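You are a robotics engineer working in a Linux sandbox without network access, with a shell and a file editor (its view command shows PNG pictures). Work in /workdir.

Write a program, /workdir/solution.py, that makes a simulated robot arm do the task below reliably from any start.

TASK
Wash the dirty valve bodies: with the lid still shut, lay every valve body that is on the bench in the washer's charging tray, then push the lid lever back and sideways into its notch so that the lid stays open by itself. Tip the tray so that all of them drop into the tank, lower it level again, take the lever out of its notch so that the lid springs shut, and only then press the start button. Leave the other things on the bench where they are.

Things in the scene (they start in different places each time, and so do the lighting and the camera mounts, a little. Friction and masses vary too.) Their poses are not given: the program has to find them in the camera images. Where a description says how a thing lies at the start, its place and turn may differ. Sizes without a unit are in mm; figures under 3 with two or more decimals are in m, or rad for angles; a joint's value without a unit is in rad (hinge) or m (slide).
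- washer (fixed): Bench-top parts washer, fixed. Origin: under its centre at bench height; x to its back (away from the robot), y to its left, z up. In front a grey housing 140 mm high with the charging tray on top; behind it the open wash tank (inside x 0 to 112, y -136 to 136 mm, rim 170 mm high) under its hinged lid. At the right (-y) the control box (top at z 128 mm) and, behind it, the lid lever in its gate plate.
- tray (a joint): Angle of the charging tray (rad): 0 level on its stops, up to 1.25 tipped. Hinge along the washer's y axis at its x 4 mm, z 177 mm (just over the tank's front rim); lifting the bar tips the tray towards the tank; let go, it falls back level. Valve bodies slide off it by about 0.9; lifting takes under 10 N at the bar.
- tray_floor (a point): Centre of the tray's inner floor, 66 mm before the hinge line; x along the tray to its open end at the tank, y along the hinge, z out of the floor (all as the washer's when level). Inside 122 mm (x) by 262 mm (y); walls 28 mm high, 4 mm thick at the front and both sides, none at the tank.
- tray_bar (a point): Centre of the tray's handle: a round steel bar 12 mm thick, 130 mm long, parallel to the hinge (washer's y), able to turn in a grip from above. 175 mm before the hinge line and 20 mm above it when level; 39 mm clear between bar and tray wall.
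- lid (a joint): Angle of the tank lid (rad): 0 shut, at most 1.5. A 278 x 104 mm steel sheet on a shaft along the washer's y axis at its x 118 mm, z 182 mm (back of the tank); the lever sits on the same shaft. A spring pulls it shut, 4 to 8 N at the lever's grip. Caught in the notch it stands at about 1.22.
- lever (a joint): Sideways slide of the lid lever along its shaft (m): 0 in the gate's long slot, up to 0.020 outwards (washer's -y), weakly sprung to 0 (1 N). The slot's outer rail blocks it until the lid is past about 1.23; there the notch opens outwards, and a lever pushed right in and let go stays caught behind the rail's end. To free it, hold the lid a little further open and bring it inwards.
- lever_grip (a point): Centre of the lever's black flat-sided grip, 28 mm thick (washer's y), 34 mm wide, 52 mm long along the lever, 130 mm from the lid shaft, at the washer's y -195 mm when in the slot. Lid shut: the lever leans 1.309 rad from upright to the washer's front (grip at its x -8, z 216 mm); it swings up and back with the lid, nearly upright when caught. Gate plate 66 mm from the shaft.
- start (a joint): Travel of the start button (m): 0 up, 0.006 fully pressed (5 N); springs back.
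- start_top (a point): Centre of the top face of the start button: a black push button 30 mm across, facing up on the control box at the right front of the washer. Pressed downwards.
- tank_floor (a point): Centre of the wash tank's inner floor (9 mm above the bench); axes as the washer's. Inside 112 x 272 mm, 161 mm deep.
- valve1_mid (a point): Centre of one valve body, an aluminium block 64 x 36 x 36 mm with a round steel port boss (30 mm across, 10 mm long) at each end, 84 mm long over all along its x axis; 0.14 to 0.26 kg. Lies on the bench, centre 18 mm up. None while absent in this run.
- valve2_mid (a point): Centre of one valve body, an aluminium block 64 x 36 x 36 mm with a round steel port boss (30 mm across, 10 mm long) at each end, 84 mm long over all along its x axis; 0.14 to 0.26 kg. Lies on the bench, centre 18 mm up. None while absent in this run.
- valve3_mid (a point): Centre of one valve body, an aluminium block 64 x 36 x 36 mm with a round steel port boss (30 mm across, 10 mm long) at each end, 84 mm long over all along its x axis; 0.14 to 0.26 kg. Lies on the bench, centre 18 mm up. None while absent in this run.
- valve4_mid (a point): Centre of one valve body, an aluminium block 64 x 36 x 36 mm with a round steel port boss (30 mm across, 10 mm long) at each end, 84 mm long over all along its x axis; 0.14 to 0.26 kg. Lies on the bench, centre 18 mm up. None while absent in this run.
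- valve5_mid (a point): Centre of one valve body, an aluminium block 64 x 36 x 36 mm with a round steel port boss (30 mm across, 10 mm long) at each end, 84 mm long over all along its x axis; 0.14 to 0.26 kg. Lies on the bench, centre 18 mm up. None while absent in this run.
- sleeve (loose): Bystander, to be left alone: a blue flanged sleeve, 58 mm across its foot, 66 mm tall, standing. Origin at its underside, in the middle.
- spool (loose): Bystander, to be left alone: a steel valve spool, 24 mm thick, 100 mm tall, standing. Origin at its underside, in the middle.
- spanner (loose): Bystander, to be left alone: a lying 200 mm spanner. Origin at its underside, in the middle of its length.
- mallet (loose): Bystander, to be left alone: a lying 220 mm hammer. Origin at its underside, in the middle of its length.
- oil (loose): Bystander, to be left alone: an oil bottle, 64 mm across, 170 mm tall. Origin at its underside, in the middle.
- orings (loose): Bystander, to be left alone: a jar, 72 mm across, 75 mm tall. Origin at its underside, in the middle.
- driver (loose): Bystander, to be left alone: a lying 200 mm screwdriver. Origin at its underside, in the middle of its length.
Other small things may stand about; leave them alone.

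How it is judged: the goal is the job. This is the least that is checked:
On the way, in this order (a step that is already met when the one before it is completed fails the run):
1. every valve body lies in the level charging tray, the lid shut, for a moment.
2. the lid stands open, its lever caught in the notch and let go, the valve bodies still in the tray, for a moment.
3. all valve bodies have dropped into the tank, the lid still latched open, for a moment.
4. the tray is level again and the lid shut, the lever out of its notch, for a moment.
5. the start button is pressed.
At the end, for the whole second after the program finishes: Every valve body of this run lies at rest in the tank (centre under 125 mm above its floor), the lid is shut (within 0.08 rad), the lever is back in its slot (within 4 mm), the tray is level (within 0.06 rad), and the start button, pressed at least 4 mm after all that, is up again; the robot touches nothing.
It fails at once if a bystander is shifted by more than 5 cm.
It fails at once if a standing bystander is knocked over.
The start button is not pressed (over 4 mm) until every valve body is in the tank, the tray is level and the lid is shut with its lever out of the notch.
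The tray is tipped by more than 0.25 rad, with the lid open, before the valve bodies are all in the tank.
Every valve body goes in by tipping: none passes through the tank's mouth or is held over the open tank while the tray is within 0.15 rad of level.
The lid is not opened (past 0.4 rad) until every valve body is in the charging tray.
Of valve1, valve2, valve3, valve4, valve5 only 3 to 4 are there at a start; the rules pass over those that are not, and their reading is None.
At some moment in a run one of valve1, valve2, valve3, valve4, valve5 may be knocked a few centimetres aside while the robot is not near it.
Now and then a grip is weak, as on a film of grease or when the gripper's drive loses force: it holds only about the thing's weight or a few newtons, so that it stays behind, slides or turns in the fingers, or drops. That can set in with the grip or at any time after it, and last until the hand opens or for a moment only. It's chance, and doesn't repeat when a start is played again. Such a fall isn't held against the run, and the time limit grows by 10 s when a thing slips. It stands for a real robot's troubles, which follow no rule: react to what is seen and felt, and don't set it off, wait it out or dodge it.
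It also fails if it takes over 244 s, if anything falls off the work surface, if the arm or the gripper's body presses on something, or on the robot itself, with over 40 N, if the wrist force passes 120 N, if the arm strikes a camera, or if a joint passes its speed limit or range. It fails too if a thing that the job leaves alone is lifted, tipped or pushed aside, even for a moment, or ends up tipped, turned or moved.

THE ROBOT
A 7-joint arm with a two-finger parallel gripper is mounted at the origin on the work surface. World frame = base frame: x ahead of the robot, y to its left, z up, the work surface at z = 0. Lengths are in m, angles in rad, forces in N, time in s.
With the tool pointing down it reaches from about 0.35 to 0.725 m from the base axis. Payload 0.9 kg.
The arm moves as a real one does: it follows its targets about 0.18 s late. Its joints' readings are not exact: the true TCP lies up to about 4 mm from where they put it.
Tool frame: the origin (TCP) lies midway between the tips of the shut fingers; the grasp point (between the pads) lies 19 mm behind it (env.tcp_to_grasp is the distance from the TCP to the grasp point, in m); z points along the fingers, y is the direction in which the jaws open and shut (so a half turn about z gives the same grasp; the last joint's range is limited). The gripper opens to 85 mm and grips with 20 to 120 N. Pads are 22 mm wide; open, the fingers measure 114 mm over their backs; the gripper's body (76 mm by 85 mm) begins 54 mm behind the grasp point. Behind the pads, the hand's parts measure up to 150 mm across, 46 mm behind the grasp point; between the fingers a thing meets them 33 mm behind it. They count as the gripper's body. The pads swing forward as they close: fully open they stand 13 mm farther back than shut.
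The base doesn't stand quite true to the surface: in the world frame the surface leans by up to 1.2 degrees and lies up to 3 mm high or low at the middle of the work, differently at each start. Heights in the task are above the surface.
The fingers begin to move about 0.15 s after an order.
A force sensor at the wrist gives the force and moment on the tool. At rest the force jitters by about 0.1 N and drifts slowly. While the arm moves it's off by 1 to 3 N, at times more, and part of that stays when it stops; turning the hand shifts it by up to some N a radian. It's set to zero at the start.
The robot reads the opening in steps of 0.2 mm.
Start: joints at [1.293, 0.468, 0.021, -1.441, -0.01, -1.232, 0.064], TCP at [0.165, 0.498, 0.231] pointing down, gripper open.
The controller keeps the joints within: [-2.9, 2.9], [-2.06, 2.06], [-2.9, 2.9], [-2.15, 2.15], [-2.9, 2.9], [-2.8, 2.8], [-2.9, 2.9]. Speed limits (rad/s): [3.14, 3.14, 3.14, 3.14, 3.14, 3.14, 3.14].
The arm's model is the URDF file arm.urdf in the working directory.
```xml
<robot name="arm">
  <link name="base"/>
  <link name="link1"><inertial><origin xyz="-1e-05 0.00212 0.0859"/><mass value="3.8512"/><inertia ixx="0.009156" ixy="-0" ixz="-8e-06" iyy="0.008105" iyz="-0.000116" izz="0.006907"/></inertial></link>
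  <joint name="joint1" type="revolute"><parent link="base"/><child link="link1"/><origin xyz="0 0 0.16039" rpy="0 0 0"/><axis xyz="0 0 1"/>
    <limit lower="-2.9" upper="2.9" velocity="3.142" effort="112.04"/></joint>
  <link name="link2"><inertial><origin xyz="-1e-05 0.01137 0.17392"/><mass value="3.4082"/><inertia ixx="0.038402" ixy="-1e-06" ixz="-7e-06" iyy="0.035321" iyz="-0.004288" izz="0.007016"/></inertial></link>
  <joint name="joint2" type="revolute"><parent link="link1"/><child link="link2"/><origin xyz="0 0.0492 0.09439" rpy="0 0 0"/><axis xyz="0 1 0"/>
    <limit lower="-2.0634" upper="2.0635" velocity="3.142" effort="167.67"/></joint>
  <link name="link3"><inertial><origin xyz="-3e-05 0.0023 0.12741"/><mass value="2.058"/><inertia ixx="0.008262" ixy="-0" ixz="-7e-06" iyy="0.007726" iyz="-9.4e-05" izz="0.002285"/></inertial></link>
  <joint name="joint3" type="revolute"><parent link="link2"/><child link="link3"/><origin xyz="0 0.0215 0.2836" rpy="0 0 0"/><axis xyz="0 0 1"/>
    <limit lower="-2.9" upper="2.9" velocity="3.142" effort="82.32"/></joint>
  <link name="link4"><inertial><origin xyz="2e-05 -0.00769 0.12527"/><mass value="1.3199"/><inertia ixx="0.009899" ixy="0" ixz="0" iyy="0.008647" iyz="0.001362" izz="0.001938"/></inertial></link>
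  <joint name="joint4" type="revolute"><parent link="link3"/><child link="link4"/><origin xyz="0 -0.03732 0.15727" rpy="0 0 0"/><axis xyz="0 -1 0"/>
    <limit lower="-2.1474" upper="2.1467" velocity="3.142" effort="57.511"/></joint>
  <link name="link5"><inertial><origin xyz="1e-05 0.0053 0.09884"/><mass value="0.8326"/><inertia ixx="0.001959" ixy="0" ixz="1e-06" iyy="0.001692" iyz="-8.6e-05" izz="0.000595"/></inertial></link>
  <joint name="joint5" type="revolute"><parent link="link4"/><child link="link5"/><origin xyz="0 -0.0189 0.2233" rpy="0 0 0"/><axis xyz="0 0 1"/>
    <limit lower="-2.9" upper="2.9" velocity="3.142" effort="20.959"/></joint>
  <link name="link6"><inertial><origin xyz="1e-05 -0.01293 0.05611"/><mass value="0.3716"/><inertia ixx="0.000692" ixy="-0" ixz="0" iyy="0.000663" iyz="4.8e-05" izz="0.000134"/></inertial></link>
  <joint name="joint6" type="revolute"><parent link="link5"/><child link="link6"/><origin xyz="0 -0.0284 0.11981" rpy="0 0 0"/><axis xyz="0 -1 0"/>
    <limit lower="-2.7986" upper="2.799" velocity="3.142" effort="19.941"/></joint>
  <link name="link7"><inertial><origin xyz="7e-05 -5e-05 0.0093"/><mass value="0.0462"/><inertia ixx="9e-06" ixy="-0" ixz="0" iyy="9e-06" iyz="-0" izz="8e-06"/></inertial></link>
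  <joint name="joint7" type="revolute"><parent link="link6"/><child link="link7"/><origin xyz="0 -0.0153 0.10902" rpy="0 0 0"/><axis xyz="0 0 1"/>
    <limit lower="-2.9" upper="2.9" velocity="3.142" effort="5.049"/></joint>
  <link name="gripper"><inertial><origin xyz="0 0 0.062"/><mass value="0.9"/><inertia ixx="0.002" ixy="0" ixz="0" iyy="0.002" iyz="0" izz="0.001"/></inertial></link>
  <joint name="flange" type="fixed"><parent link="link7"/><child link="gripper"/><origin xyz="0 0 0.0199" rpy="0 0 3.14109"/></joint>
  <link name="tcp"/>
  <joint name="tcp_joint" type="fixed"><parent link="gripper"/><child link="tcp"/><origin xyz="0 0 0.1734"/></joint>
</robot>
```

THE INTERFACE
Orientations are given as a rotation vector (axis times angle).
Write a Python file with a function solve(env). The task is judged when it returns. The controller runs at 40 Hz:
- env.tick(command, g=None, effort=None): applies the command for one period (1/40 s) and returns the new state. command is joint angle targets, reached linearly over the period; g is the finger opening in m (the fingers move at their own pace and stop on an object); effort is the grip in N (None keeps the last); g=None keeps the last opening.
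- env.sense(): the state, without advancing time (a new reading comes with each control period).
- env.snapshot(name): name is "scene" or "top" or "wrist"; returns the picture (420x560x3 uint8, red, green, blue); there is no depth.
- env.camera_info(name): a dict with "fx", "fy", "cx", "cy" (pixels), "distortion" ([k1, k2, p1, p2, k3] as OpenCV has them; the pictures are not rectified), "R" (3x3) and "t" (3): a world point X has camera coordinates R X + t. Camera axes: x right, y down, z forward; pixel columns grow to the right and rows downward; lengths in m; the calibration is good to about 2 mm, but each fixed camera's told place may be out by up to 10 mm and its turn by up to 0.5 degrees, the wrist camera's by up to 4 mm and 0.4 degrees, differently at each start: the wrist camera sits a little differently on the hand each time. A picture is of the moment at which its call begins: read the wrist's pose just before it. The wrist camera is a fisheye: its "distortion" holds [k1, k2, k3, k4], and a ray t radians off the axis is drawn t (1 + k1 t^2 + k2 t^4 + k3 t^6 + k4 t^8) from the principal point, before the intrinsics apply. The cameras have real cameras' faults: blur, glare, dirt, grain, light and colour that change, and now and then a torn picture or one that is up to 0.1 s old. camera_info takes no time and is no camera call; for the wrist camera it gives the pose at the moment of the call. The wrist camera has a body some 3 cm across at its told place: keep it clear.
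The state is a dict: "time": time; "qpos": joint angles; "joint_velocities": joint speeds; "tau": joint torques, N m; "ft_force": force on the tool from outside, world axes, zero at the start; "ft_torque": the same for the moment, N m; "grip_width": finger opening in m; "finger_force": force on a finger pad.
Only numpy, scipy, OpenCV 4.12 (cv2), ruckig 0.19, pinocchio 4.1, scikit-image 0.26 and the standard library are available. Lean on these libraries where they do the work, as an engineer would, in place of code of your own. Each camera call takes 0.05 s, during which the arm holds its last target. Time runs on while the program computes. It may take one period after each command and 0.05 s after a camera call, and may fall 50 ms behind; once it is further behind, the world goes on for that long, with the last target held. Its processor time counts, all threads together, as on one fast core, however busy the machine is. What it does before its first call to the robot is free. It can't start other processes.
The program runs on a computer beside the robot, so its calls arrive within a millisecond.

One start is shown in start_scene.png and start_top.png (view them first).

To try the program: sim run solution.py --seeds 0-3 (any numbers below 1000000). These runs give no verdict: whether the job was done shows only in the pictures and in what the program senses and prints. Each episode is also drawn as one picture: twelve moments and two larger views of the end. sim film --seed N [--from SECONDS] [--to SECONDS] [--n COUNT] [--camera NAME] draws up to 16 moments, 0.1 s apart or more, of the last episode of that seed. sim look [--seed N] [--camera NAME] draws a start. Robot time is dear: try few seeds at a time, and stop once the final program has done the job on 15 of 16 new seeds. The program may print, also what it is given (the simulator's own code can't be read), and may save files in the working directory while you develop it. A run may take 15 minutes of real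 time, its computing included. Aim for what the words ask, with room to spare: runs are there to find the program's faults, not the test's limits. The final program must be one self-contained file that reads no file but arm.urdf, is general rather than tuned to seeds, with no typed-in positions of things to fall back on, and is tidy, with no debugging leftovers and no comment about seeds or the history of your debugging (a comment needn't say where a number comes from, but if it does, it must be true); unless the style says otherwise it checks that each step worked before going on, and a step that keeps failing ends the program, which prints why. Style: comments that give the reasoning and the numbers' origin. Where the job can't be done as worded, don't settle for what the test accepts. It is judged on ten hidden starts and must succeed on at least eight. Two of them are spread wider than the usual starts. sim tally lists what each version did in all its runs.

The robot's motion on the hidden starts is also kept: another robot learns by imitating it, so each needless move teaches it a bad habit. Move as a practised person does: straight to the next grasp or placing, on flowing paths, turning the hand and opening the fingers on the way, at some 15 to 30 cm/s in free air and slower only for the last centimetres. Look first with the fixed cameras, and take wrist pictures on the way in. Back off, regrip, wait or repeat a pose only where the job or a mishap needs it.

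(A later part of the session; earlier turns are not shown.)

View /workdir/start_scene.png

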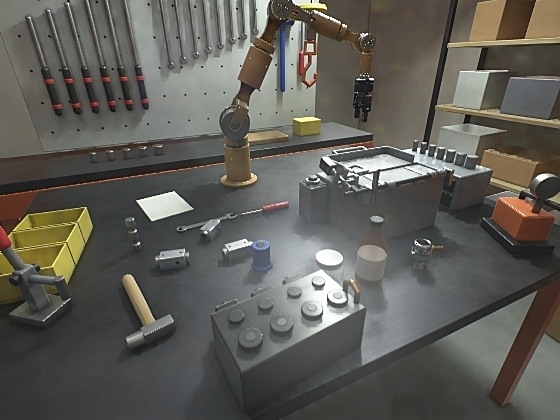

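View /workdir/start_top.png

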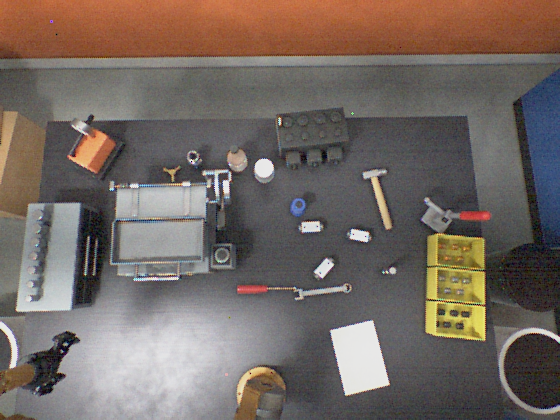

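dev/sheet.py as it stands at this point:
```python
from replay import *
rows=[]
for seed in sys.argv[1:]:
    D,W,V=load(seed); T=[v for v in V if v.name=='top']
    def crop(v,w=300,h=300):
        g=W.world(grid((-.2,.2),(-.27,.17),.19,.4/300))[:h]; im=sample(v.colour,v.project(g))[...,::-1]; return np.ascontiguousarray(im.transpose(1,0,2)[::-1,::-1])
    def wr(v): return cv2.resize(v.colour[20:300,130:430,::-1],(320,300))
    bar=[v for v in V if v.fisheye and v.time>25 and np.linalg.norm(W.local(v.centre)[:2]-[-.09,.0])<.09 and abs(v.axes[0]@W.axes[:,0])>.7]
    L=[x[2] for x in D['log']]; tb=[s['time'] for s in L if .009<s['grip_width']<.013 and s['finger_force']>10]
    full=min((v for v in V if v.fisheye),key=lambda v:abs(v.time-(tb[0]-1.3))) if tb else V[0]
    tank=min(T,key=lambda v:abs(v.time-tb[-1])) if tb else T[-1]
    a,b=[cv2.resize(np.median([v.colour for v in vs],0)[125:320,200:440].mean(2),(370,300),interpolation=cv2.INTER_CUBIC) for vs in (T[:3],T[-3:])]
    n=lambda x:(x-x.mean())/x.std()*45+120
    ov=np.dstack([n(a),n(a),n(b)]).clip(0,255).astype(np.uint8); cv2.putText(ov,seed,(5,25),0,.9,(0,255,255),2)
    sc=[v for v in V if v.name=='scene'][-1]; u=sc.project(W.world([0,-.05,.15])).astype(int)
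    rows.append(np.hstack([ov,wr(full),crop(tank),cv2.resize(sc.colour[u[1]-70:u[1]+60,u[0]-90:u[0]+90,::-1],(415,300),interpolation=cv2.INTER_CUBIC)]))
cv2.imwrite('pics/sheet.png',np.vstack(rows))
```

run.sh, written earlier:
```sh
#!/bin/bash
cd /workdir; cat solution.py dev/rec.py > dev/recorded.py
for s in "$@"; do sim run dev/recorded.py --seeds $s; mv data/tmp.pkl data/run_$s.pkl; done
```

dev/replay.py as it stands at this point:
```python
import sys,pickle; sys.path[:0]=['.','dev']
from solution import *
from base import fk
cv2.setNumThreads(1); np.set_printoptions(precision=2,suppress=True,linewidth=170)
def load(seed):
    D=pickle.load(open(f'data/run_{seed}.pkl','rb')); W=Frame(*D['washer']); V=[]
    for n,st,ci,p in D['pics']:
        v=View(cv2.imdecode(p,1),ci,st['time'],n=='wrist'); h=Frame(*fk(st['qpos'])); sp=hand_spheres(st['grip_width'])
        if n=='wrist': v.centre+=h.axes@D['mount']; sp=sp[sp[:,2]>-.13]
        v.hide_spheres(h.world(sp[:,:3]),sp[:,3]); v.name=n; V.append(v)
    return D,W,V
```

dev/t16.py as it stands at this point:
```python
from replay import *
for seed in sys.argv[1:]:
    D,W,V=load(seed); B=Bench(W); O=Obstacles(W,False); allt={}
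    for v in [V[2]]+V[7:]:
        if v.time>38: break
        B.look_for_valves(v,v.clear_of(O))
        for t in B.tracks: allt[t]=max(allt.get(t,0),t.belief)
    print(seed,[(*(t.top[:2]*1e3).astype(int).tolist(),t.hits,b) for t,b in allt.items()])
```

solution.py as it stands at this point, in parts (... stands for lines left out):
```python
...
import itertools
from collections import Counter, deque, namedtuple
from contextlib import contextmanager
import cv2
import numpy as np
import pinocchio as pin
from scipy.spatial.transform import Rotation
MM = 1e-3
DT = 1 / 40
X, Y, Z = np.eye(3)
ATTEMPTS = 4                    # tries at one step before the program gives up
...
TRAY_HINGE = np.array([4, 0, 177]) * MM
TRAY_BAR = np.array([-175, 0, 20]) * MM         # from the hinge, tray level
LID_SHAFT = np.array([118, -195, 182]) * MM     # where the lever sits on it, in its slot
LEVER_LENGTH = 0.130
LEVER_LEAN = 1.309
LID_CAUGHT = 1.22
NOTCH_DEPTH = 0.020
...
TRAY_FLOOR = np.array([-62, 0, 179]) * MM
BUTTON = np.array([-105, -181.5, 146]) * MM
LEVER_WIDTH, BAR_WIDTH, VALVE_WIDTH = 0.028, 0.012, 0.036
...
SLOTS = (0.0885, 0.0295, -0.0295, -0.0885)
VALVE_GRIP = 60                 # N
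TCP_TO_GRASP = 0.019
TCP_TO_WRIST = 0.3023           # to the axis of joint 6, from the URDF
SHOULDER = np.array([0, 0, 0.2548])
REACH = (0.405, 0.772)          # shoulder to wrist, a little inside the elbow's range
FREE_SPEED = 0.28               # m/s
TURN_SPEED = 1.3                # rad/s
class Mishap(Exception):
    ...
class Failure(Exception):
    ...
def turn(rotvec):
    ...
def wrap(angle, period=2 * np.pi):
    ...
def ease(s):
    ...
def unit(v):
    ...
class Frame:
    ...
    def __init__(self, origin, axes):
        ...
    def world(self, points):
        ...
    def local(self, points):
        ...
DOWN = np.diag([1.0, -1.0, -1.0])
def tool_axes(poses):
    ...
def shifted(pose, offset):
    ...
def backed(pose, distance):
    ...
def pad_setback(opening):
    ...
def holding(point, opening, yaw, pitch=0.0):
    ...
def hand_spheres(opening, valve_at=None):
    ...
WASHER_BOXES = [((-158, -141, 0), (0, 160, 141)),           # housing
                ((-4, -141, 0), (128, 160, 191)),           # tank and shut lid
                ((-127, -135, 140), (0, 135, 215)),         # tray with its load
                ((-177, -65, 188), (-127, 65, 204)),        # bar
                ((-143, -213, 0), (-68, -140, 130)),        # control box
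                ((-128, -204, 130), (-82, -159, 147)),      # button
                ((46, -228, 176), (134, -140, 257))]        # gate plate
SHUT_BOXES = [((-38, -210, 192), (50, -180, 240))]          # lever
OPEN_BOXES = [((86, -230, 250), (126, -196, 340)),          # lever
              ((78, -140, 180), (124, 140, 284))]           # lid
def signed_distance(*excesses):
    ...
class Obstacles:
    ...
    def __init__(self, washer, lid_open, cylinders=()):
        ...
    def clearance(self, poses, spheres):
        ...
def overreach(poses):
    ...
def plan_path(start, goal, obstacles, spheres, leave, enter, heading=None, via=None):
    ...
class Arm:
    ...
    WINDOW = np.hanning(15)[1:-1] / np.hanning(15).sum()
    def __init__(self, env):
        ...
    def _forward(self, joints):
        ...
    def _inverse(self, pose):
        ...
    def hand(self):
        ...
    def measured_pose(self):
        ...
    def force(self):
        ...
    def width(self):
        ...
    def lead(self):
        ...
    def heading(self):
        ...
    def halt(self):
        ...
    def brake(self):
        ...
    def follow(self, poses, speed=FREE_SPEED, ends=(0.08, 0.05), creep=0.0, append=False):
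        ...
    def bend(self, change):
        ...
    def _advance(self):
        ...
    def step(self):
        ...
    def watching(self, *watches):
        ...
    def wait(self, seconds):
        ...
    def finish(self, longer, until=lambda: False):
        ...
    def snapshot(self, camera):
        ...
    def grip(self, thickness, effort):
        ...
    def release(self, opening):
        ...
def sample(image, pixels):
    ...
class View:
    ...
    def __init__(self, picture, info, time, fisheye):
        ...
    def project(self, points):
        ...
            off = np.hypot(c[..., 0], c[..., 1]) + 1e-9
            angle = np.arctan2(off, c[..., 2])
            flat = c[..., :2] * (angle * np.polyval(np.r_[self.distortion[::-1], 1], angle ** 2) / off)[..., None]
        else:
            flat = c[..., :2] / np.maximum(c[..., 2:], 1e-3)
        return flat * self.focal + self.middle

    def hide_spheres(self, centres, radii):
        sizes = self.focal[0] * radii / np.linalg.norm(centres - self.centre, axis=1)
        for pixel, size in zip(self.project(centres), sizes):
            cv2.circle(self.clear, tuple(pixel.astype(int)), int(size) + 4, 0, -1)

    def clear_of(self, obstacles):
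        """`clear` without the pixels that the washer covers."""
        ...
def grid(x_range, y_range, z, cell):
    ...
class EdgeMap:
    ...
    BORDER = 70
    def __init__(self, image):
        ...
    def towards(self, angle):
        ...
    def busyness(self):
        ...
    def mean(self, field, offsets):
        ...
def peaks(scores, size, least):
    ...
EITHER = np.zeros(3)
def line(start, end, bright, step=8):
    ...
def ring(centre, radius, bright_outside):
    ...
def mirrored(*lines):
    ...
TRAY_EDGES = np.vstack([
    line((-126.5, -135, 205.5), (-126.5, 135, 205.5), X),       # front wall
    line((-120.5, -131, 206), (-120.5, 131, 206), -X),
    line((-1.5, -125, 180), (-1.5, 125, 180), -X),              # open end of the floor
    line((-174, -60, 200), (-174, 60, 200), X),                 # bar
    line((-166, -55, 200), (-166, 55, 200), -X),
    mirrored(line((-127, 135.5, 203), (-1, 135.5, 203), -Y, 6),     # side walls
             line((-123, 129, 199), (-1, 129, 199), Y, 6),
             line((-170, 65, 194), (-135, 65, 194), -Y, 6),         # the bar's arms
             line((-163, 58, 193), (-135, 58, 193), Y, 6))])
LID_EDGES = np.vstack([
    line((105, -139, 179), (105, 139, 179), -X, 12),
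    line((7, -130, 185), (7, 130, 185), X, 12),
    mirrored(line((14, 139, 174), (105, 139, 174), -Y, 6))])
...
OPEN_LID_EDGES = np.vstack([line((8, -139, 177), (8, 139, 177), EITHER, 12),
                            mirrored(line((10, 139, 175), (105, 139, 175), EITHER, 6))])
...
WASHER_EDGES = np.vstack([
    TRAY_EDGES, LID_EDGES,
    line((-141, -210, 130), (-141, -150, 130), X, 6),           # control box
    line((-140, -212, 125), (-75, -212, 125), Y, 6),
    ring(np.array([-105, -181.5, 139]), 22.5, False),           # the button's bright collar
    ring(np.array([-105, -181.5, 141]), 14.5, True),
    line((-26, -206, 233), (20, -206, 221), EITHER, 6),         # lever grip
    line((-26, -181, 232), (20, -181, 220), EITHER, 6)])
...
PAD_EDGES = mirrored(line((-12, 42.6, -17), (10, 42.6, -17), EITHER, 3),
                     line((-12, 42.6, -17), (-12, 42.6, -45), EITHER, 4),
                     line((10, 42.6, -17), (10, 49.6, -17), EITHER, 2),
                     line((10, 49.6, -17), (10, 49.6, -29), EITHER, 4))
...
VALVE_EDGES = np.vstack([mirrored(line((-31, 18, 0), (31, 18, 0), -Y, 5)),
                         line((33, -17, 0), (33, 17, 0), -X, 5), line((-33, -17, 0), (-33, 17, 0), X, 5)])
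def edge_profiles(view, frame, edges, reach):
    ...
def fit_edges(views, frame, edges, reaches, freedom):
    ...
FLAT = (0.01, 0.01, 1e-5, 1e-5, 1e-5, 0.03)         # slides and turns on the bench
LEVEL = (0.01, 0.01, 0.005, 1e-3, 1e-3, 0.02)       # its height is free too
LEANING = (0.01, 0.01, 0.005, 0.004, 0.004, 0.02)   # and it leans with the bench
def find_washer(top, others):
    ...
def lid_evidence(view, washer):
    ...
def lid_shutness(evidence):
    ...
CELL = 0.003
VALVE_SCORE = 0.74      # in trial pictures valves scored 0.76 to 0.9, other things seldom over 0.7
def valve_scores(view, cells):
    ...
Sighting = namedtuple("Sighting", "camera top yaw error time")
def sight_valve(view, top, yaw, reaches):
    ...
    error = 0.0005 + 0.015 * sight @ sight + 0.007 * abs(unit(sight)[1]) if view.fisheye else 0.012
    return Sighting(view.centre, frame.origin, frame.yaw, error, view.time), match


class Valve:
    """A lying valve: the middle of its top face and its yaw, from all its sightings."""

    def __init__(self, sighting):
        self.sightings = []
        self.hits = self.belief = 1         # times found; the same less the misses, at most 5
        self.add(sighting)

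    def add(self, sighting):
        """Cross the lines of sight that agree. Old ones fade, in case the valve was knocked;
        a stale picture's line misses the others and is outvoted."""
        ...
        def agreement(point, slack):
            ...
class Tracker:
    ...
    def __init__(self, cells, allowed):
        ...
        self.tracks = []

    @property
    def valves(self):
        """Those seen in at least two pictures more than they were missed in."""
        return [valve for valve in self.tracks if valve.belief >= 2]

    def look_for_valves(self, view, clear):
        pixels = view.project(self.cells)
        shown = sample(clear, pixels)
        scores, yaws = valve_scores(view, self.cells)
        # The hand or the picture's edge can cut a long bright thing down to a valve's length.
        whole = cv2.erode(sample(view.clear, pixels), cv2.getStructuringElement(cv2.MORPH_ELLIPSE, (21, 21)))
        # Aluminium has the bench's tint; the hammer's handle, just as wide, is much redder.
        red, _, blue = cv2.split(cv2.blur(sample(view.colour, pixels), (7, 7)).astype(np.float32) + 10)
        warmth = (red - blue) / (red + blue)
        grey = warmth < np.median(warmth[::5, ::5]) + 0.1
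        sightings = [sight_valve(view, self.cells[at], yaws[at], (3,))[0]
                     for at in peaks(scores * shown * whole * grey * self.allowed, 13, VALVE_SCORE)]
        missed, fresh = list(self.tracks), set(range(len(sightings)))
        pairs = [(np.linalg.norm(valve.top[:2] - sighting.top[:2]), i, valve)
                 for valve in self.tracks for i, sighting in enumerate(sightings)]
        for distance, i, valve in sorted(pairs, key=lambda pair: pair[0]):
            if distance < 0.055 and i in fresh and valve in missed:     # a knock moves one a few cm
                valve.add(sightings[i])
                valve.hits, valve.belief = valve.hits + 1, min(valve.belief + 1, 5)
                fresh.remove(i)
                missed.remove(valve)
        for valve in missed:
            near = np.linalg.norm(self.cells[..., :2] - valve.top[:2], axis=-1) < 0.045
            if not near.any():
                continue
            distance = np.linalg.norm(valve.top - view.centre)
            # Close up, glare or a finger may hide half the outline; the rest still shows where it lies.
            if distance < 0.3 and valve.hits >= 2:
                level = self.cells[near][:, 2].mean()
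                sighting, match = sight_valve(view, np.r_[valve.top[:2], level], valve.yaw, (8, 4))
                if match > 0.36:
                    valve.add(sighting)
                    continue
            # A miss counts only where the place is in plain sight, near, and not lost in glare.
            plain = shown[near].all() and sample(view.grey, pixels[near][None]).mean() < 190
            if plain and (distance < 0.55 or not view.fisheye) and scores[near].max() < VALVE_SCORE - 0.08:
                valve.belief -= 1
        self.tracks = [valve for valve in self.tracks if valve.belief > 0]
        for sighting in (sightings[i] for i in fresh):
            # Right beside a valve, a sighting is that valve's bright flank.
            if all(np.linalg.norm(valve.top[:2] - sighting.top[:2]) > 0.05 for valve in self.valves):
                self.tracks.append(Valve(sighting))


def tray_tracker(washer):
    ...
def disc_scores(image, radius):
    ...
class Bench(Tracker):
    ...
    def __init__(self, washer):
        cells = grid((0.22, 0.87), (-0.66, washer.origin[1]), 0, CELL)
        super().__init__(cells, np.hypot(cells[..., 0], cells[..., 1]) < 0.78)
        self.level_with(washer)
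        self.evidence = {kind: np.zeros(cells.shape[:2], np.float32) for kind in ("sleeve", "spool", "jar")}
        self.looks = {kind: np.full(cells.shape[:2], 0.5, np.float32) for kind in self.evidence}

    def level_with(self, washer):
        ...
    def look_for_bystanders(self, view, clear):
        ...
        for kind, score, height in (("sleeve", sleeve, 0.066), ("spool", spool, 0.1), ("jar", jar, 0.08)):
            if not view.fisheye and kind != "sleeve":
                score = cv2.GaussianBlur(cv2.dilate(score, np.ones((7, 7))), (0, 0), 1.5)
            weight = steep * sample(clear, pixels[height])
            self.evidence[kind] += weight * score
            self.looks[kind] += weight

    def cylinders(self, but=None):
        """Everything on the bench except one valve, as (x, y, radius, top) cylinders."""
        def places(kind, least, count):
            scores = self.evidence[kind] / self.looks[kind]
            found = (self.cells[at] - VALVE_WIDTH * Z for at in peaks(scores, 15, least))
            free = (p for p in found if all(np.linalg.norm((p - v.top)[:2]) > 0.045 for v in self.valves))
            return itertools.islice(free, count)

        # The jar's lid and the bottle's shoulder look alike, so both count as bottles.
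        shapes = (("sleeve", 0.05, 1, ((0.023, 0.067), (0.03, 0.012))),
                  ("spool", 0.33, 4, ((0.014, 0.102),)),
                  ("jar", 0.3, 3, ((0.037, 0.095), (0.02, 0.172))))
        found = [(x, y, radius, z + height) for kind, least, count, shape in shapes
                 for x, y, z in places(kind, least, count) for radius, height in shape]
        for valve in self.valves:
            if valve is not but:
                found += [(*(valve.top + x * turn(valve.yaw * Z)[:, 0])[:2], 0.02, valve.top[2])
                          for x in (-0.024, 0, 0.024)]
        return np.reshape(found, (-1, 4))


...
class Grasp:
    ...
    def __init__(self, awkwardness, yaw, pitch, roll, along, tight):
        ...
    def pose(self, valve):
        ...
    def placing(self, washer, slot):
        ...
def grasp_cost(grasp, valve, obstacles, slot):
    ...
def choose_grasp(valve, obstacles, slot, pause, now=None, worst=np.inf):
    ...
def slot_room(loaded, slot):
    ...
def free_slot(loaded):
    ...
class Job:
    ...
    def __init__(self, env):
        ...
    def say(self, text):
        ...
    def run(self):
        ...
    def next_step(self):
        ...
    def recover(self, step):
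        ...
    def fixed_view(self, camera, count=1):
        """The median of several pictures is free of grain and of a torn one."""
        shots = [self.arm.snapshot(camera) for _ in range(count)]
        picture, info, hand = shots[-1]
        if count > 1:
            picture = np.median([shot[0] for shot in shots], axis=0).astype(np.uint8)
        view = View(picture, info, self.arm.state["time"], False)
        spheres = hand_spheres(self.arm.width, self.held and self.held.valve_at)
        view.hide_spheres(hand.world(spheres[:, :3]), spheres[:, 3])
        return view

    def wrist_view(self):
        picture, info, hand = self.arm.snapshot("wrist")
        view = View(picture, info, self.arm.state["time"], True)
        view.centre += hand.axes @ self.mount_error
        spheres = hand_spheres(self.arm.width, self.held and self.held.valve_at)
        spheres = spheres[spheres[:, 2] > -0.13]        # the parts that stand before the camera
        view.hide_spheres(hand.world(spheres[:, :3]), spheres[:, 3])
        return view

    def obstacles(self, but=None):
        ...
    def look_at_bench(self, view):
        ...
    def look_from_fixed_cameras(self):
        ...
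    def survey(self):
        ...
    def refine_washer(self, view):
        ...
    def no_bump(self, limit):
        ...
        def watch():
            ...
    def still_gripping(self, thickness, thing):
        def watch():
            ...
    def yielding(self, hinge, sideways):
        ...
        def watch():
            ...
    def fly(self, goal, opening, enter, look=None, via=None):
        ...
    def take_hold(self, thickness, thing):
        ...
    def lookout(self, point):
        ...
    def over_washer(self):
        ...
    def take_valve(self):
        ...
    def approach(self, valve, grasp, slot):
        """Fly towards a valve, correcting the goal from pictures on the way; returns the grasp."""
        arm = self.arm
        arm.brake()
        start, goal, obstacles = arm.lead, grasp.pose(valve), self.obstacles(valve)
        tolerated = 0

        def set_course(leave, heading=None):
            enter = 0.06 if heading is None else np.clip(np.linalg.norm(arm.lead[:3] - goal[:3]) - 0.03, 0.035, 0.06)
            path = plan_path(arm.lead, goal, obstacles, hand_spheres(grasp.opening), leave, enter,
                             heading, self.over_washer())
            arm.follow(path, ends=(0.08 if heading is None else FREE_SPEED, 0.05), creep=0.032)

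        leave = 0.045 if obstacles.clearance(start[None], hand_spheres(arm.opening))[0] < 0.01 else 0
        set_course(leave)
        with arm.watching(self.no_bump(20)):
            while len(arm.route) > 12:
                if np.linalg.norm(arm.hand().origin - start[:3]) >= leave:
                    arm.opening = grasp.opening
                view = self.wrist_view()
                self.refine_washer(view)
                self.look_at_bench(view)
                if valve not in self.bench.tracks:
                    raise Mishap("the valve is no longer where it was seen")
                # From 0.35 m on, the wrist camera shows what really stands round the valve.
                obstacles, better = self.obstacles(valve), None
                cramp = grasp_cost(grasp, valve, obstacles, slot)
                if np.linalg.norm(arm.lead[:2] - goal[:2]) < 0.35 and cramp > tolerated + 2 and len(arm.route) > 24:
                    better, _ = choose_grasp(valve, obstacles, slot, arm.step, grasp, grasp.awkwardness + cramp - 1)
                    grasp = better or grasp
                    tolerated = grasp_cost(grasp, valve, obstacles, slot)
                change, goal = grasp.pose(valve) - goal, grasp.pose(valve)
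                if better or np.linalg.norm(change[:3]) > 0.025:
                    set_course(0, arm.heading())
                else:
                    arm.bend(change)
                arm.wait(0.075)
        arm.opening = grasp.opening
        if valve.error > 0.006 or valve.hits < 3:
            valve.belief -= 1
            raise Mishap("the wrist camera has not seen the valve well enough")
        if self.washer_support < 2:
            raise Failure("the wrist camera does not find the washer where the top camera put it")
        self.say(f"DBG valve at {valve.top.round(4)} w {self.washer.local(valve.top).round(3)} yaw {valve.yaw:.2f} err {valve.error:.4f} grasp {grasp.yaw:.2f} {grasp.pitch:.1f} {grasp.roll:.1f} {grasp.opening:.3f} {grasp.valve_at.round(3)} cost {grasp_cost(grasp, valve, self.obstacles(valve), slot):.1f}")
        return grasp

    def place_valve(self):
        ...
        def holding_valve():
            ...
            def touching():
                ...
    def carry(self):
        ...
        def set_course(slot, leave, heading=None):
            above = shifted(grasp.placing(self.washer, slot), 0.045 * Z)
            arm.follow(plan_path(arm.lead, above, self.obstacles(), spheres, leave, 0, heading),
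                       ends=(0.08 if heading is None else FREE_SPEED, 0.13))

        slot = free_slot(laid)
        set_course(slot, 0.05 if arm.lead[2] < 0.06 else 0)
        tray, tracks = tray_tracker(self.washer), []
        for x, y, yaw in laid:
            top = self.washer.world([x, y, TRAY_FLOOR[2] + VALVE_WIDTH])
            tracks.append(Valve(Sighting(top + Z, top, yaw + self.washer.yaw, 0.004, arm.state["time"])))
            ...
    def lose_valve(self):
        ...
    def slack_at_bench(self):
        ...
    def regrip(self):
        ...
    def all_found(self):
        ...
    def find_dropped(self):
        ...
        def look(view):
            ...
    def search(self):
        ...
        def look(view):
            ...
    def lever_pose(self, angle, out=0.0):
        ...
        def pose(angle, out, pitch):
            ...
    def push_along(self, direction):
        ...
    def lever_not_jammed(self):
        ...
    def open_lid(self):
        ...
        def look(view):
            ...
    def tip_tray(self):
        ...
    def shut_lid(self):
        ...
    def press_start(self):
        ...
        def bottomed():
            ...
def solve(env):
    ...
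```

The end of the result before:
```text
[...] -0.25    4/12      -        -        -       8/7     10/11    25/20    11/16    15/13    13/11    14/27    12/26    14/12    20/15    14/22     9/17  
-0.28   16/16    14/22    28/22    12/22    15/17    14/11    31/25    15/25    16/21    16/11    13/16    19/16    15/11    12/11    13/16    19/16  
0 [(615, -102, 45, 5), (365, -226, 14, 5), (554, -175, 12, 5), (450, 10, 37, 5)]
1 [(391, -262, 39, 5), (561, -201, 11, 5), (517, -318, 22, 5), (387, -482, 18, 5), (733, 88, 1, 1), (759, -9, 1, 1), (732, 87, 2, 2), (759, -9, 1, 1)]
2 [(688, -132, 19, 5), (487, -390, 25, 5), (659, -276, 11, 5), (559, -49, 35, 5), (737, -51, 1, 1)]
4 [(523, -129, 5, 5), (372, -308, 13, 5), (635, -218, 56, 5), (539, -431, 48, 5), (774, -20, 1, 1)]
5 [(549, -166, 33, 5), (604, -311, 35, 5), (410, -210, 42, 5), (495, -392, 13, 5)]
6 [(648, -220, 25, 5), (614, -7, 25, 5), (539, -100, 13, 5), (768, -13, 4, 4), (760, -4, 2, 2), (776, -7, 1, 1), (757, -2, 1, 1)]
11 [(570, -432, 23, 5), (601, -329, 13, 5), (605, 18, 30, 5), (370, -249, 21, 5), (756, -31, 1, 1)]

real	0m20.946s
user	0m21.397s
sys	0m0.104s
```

```bash
cd /workdir; cp dev/ed.py dev/e.py; cat >> dev/e.py <<'PY'
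rep('''    def hide_spheres(self, centres, radii):
        sizes''','''    def blank(self, mask, centres, radii):
        """Clear the pixels that some spheres cover out of a mask."""
        sizes''')
rep("cv2.circle(self.clear, ","cv2.circle(mask, ")
s=s.replace("view.hide_spheres(","view.blank(view.clear, ")
rep('''        sightings = [sight_valve(view, self.cells[at], yaws[at], (3,))[0]
                     for at in peaks(scores * shown * whole * grey * self.allowed, 13, VALVE_SCORE)]
''','''        found = peaks(scores * shown * whole * grey * self.allowed, 13, VALVE_SCORE)
        sightings = [sight_valve(view, self.cells[at], yaws[at], (3,))[0] for at in found]
''')
rep('''                valve.hits, valve.belief = valve.hits + 1, min(valve.belief + 1, 5)
''','''                valve.hits, valve.belief = valve.hits + 1, min(valve.belief + 1, 5)
                valve.score = max(valve.score, scores[found[i]])
''')
rep('''        for sighting in (sightings[i] for i in fresh):''','''        for i in fresh:''')
rep("valve.top[:2] - sighting.top[:2]) > 0.05","valve.top[:2] - sightings[i].top[:2]) > 0.05")
rep("Valve(sighting))","Valve(sightings[i], scores[found[i]]))")
rep('''    def __init__(self, sighting):
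        self.sightings = []
''','''    def __init__(self, sighting, score):
        self.sightings = []
        self.score = score                  # its best in any picture
''')
rep('0.004, arm.state["time"])))','0.004, arm.state["time"]), 1))')
rep('''        """Those seen in at least two pictures more than they were missed in."""
        return [valve for valve in self.tracks if valve.belief >= 2]''','''        """Those seen in at least two pictures more than they were missed in, and clearly in one."""
        return [valve for valve in self.tracks if valve.belief >= 2 and valve.score > VALVE_SCORE + 0.05]''')
rep("np.hypot(cells[..., 0], cells[..., 1]) < 0.78","np.hypot(cells[..., 0], cells[..., 1]) < 0.76")
between("    def cylinders(self, but=None):","        for valve in self.valves:\n            if valve is not but",'''    def look_for_valves(self, view, clear):
        """A jar's white lid, half hidden by the gate, can pass for a valve; so jars are left out."""
        clear = clear.copy()
        view.blank(clear, self.places("jar", 0.35, 2) + 0.07 * Z, 0.036)
        super().look_for_valves(view, clear)

    def places(self, kind, least, count):
        """The feet of the best-scoring bystanders of one kind; a valve itself can score too."""
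        scores = self.evidence[kind] / self.looks[kind]
        feet = (self.cells[at] - VALVE_WIDTH * Z for at in peaks(scores, 15, least))
        free = (foot for foot in feet if all(np.linalg.norm((foot - v.top)[:2]) > 0.045 for v in self.valves))
        return np.reshape(list(itertools.islice(free, count)), (-1, 3))

    def cylinders(self, but=None):
        """Everything on the bench except one valve, as (x, y, radius, top) cylinders."""
        # Each kind: the least score of a real one in trial pictures, how many candidates to keep
        # clear of, and its shape. The jar's lid and the bottle's shoulder look alike, so both
        # count as bottles.
        kinds = (("sleeve", 0.05, 1, ((0.023, 0.067), (0.03, 0.012))),
                 ("spool", 0.33, 4, ((0.014, 0.102),)),
                 ("jar", 0.3, 3, ((0.037, 0.095), (0.02, 0.172))))
        found = [(x, y, radius, z + height) for kind, least, count, shape in kinds
                 for x, y, z in self.places(kind, least, count) for radius, height in shape]
''')
rep("the least score of a real one in trial pictures, how many candidates to keep\n        # clear of, and its shape. The jar's lid and the bottle's shoulder look alike, so both\n        # count as bottles.","the score it must reach, how many candidates to keep clear of, and its shape.\n        # The jar's lid and the bottle's shoulder look alike, so both count as bottles.")
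rep('''        if valve.error > 0.006 or valve.hits < 3:
            valve.belief -= 1''','''        # It must have been seen just now or, if glare hides it from here, many times before.
        fresh = valve.sightings[-1].time > arm.state["time"] - 1.2
        if valve.error > 0.006 or valve.hits < (3 if fresh else 8):
            valve.belief -= 2''')
open('solution.py','w').write(s)
PY
python dev/e.py; sed -i 's/v.hide_spheres(/v.blank(v.clear,/' dev/*.py; sed -i 's/B.look_for_valves(v,v.clear_of(O))/c=v.clear_of(O); B.look_for_valves(v,c); B.look_for_bystanders(v,c)/; s/t.hits,b)/t.hits,b,int(t.score*100))/' dev/t16.py; python dev/t16.py 1 4 6;  dev/run.sh 7 8 9 10 11 | grep -v "lies in\|drawn\|^1 run\|printed\|s  the "; python dev/sheet.py 7 8 9 10 11
```

View /workdir/pics/sheet.png

```text
1 [(391, -262, 39, 5, 89), (561, -201, 11, 5, 89), (517, -318, 22, 5, 89), (387, -482, 18, 5, 85), (733, 88, 1, 1, 75), (732, 87, 2, 2, 75)]
4 [(523, -129, 5, 5, 89), (372, -308, 13, 5, 89), (635, -218, 56, 5, 91), (539, -431, 48, 5, 88)]
6 [(648, -220, 25, 5, 89), (614, -7, 25, 5, 89), (539, -100, 13, 5, 88)]
seed 7: ran (57.08 s, 0.23 s of it while the program computed)
  peaks (forces smoothed over 0.04 s; joint_speed as a share of its limit): {'wrist_N': 26.21, 'joint_speed': 0.6}
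       5.2 s  DBG valve at [ 0.4378 -0.3417  0.0365] w [-0.066 -0.644  0.031] yaw -1.17 err 0.0009 grasp -1.13 0.0 0.0 0.056 [ 0.     0.    -0.008] cost 0.0
       6.2 s  place_valve: the grip went slack before the valve was lifted
      11.5 s  DBG touch True 0.0010 slot 0.088 []
      15.2 s  DBG valve at [ 0.6715 -0.2318  0.0404] w [ 0.162 -0.522  0.036] yaw 1.35 err 0.0011 grasp 1.37 0.0 0.0 0.056 [ 0.     0.    -0.008] cost 0.0
      20.2 s  DBG touch True 0.0014 slot 0.029 [[-0.062, 0.088, 0.0]]
      24.0 s  DBG valve at [ 0.5459 -0.1914  0.0416] w [ 0.035 -0.488  0.036] yaw -0.35 err 0.0010 grasp -0.34 0.0 -0.3 0.059 [ 0.     0.    -0.006] cost 0.0
      28.1 s  DBG touch True 0.0110 slot -0.029 [[-0.062, 0.088, 0.0], [-0.062, 0.03, 0.0]]
      28.3 s  place_valve: the valve did not come down on the tray's floor as expected
      38.9 s  DBG caught True [ 0.1146 -0.2163  0.318 ]
      41.2 s  DBG lid -0.27
      53.2 s  DBG lid 0.49 0.59
      54.3 s  DBG pressed True -0.0068 3.33 27
seed 8: ran (35.1 s, 0.28 s of it while the program computed)
  peaks (forces smoothed over 0.04 s; joint_speed as a share of its limit): {'wrist_N': 18.2, 'joint_speed': 0.48}
       5.5 s  DBG valve at [ 0.5756 -0.3563  0.0419] w [-0.029 -0.552  0.034] yaw 0.04 err 0.0009 grasp 0.03 0.0 0.0 0.056 [ 0.     0.    -0.008] cost 0.0
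      10.4 s  DBG touch True 0.0023 slot 0.088 []
      13.5 s  DBG valve at [ 0.5653 -0.0968  0.0406] w [-0.024 -0.292  0.035] yaw 0.71 err 0.0012 grasp 0.74 0.0 0.1 0.053 [ 0.     0.    -0.008] cost 0.0
      17.8 s  DBG touch True 0.0015 slot 0.029 [[-0.062, 0.088, 0.0]]
      21.0 s  DBG valve at [ 0.6155 -0.1918  0.0407] w [ 0.021 -0.39   0.035] yaw 1.42 err 0.0012 grasp 1.42 0.0 0.0 0.056 [ 0.     0.    -0.008] cost 0.0
      21.9 s  take_valve: the fingers did not close on the valve
      24.1 s  DBG valve at [ 0.6155 -0.1918  0.0407] w [ 0.021 -0.39   0.035] yaw 1.42 err 0.0012 grasp 1.42 0.0 0.0 0.056 [ 0.     0.    -0.008] cost 0.0
      25.2 s  take_valve: the fingers did not close on the valve
      27.4 s  DBG valve at [ 0.6155 -0.1918  0.0407] w [ 0.021 -0.39   0.035] yaw 1.42 err 0.0012 grasp 1.42 0.0 0.0 0.056 [ 0.     0.    -0.008] cost 0.0
      28.4 s  take_valve: the fingers did not close on the valve
      30.6 s  DBG valve at [ 0.6155 -0.1918  0.0407] w [ 0.021 -0.39   0.035] yaw 1.42 err 0.0012 grasp 1.42 0.0 0.0 0.056 [ 0.     0.    -0.008] cost 0.0
      31.7 s  take_valve: the fingers did not close on the valve
      33.6 s  stopped: take_valve went wrong 4 times, last because the fingers did not close on the valve
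seed 9: ran (48.63 s, 0.23 s of it while the program computed)
  peaks (forces smoothed over 0.04 s; joint_speed as a share of its limit): {'wrist_N': 26.3, 'joint_speed': 0.56}
       4.5 s  DBG valve at [ 0.5244 -0.0521  0.0394] w [-0.025 -0.325  0.035] yaw -1.21 err 0.0011 grasp -1.26 0.0 0.0 0.056 [ 0.     0.    -0.008] cost 0.0
       9.0 s  DBG touch True -0.0021 slot 0.088 []
      12.4 s  DBG valve at [ 0.6994 -0.0768  0.0362] w [ 0.149 -0.36   0.036] yaw 1.33 err 0.0011 grasp 1.30 0.0 0.0 0.056 [ 0.     0.    -0.008] cost 0.0
      17.2 s  DBG touch True -0.0037 slot 0.029 [[-0.062, 0.088, 0.0]]
      20.5 s  DBG valve at [ 0.5623 -0.2226  0.0413] w [ 0.003 -0.498  0.036] yaw 1.33 err 0.0011 grasp 1.35 0.0 0.0 0.056 [ 0.     0.    -0.008] cost 0.0
      25.1 s  DBG touch True -0.0007 slot -0.029 [[-0.062, 0.088, 0.0], [-0.062, 0.03, 0.0]]
      30.5 s  DBG caught True [ 0.117  -0.2162  0.3166]
      32.8 s  DBG lid -0.22
      44.8 s  DBG lid 0.51 0.66
      45.9 s  DBG pressed True -0.0063 3.60 26
seed 10: ran (49.03 s, 0.23 s of it while the program computed)
  peaks (forces smoothed over 0.04 s; joint_speed as a share of its limit): {'wrist_N': 24.33, 'joint_speed': 0.58}
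       4.9 s  DBG valve at [ 0.5824 -0.1585  0.0393] w [ 0.067 -0.412  0.035] yaw 0.57 err 0.0009 grasp 0.55 0.0 0.0 0.056 [ 0.     0.    -0.008] cost 0.0
       9.7 s  DBG touch True -0.0015 slot 0.088 []
      13.7 s  DBG valve at [ 0.5277 -0.3597  0.0402] w [ 0.025 -0.616  0.035] yaw 0.08 err 0.0011 grasp 0.06 0.0 0.0 0.056 [ 0.     0.    -0.008] cost 0.0
      18.7 s  DBG touch True -0.0004 slot 0.029 [[-0.062, 0.088, 0.0]]
      21.7 s  DBG valve at [ 0.4502 -0.1252  0.0438] w [-0.067 -0.387  0.035] yaw 0.93 err 0.0013 grasp 0.85 0.0 0.0 0.056 [ 0.     0.    -0.008] cost 0.0
      25.6 s  DBG touch True -0.0000 slot -0.088 [[-0.062, 0.088, 0.0], [-0.026, 0.02, -0.083]]
      30.9 s  DBG caught True [ 0.1163 -0.2164  0.3174]
      33.2 s  DBG lid -0.26
      45.2 s  DBG lid 0.49 0.69
      46.3 s  DBG pressed True -0.0063 2.66 26
seed 11: ran (61.08 s, 0.38 s of it while the program computed)
  peaks (forces smoothed over 0.04 s; joint_speed as a share of its limit): {'wrist_N': 37.76, 'joint_speed': 0.67}
       5.2 s  DBG valve at [ 0.6018 -0.3285  0.0419] w [ 0.085 -0.534  0.034] yaw -0.52 err 0.0010 grasp -0.52 0.0 0.0 0.056 [ 0.     0.    -0.008] cost 0.0
      10.3 s  DBG touch True 0.0033 slot 0.088 []
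      14.3 s  DBG valve at [ 0.5728 -0.4349  0.043 ] w [ 0.066 -0.642  0.033] yaw -0.54 err 0.0013 grasp -0.54 0.0 0.0 0.056 [ 0.     0.    -0.008] cost 0.0
      19.3 s  DBG touch True 0.0034 slot 0.029 [[-0.062, 0.088, 0.0]]
      22.5 s  DBG valve at [ 0.3684 -0.2499  0.0387] w [-0.155 -0.476  0.032] yaw 1.36 err 0.0011 grasp -1.62 0.0 0.0 0.056 [ 0.     0.    -0.008] cost 0.0
      27.0 s  DBG touch True 0.0008 slot -0.029 [[-0.062, 0.088, 0.0], [-0.062, 0.03, 0.0]]
      29.7 s  DBG valve at [0.6044 0.0157 0.0386] w [ 0.057 -0.191  0.037] yaw 0.27 err 0.0020 grasp 0.27 0.4 0.4 0.061 [0.01  0.    0.008] cost 1.6
      30.7 s  take_valve: the fingers did not close on the valve
      33.5 s  DBG valve at [0.6111 0.0208 0.0374] w [ 0.063 -0.185  0.036] yaw 0.23 err 0.0023 grasp 0.27 0.4 0.4 0.061 [0.01  0.    0.008] cost 4.2
      37.7 s  DBG touch True 0.0010 slot -0.088 [[-0.062, 0.088, 0.0], [-0.062, 0.03, 0.0], [-0.062, -0.03, 0.0]]
      42.8 s  DBG caught True [ 0.1183 -0.2159  0.3162]
      45.2 s  DBG lid -0.28
      57.1 s  DBG lid 0.44 0.64
      58.2 s  DBG pressed True -0.0065 2.75 26
```

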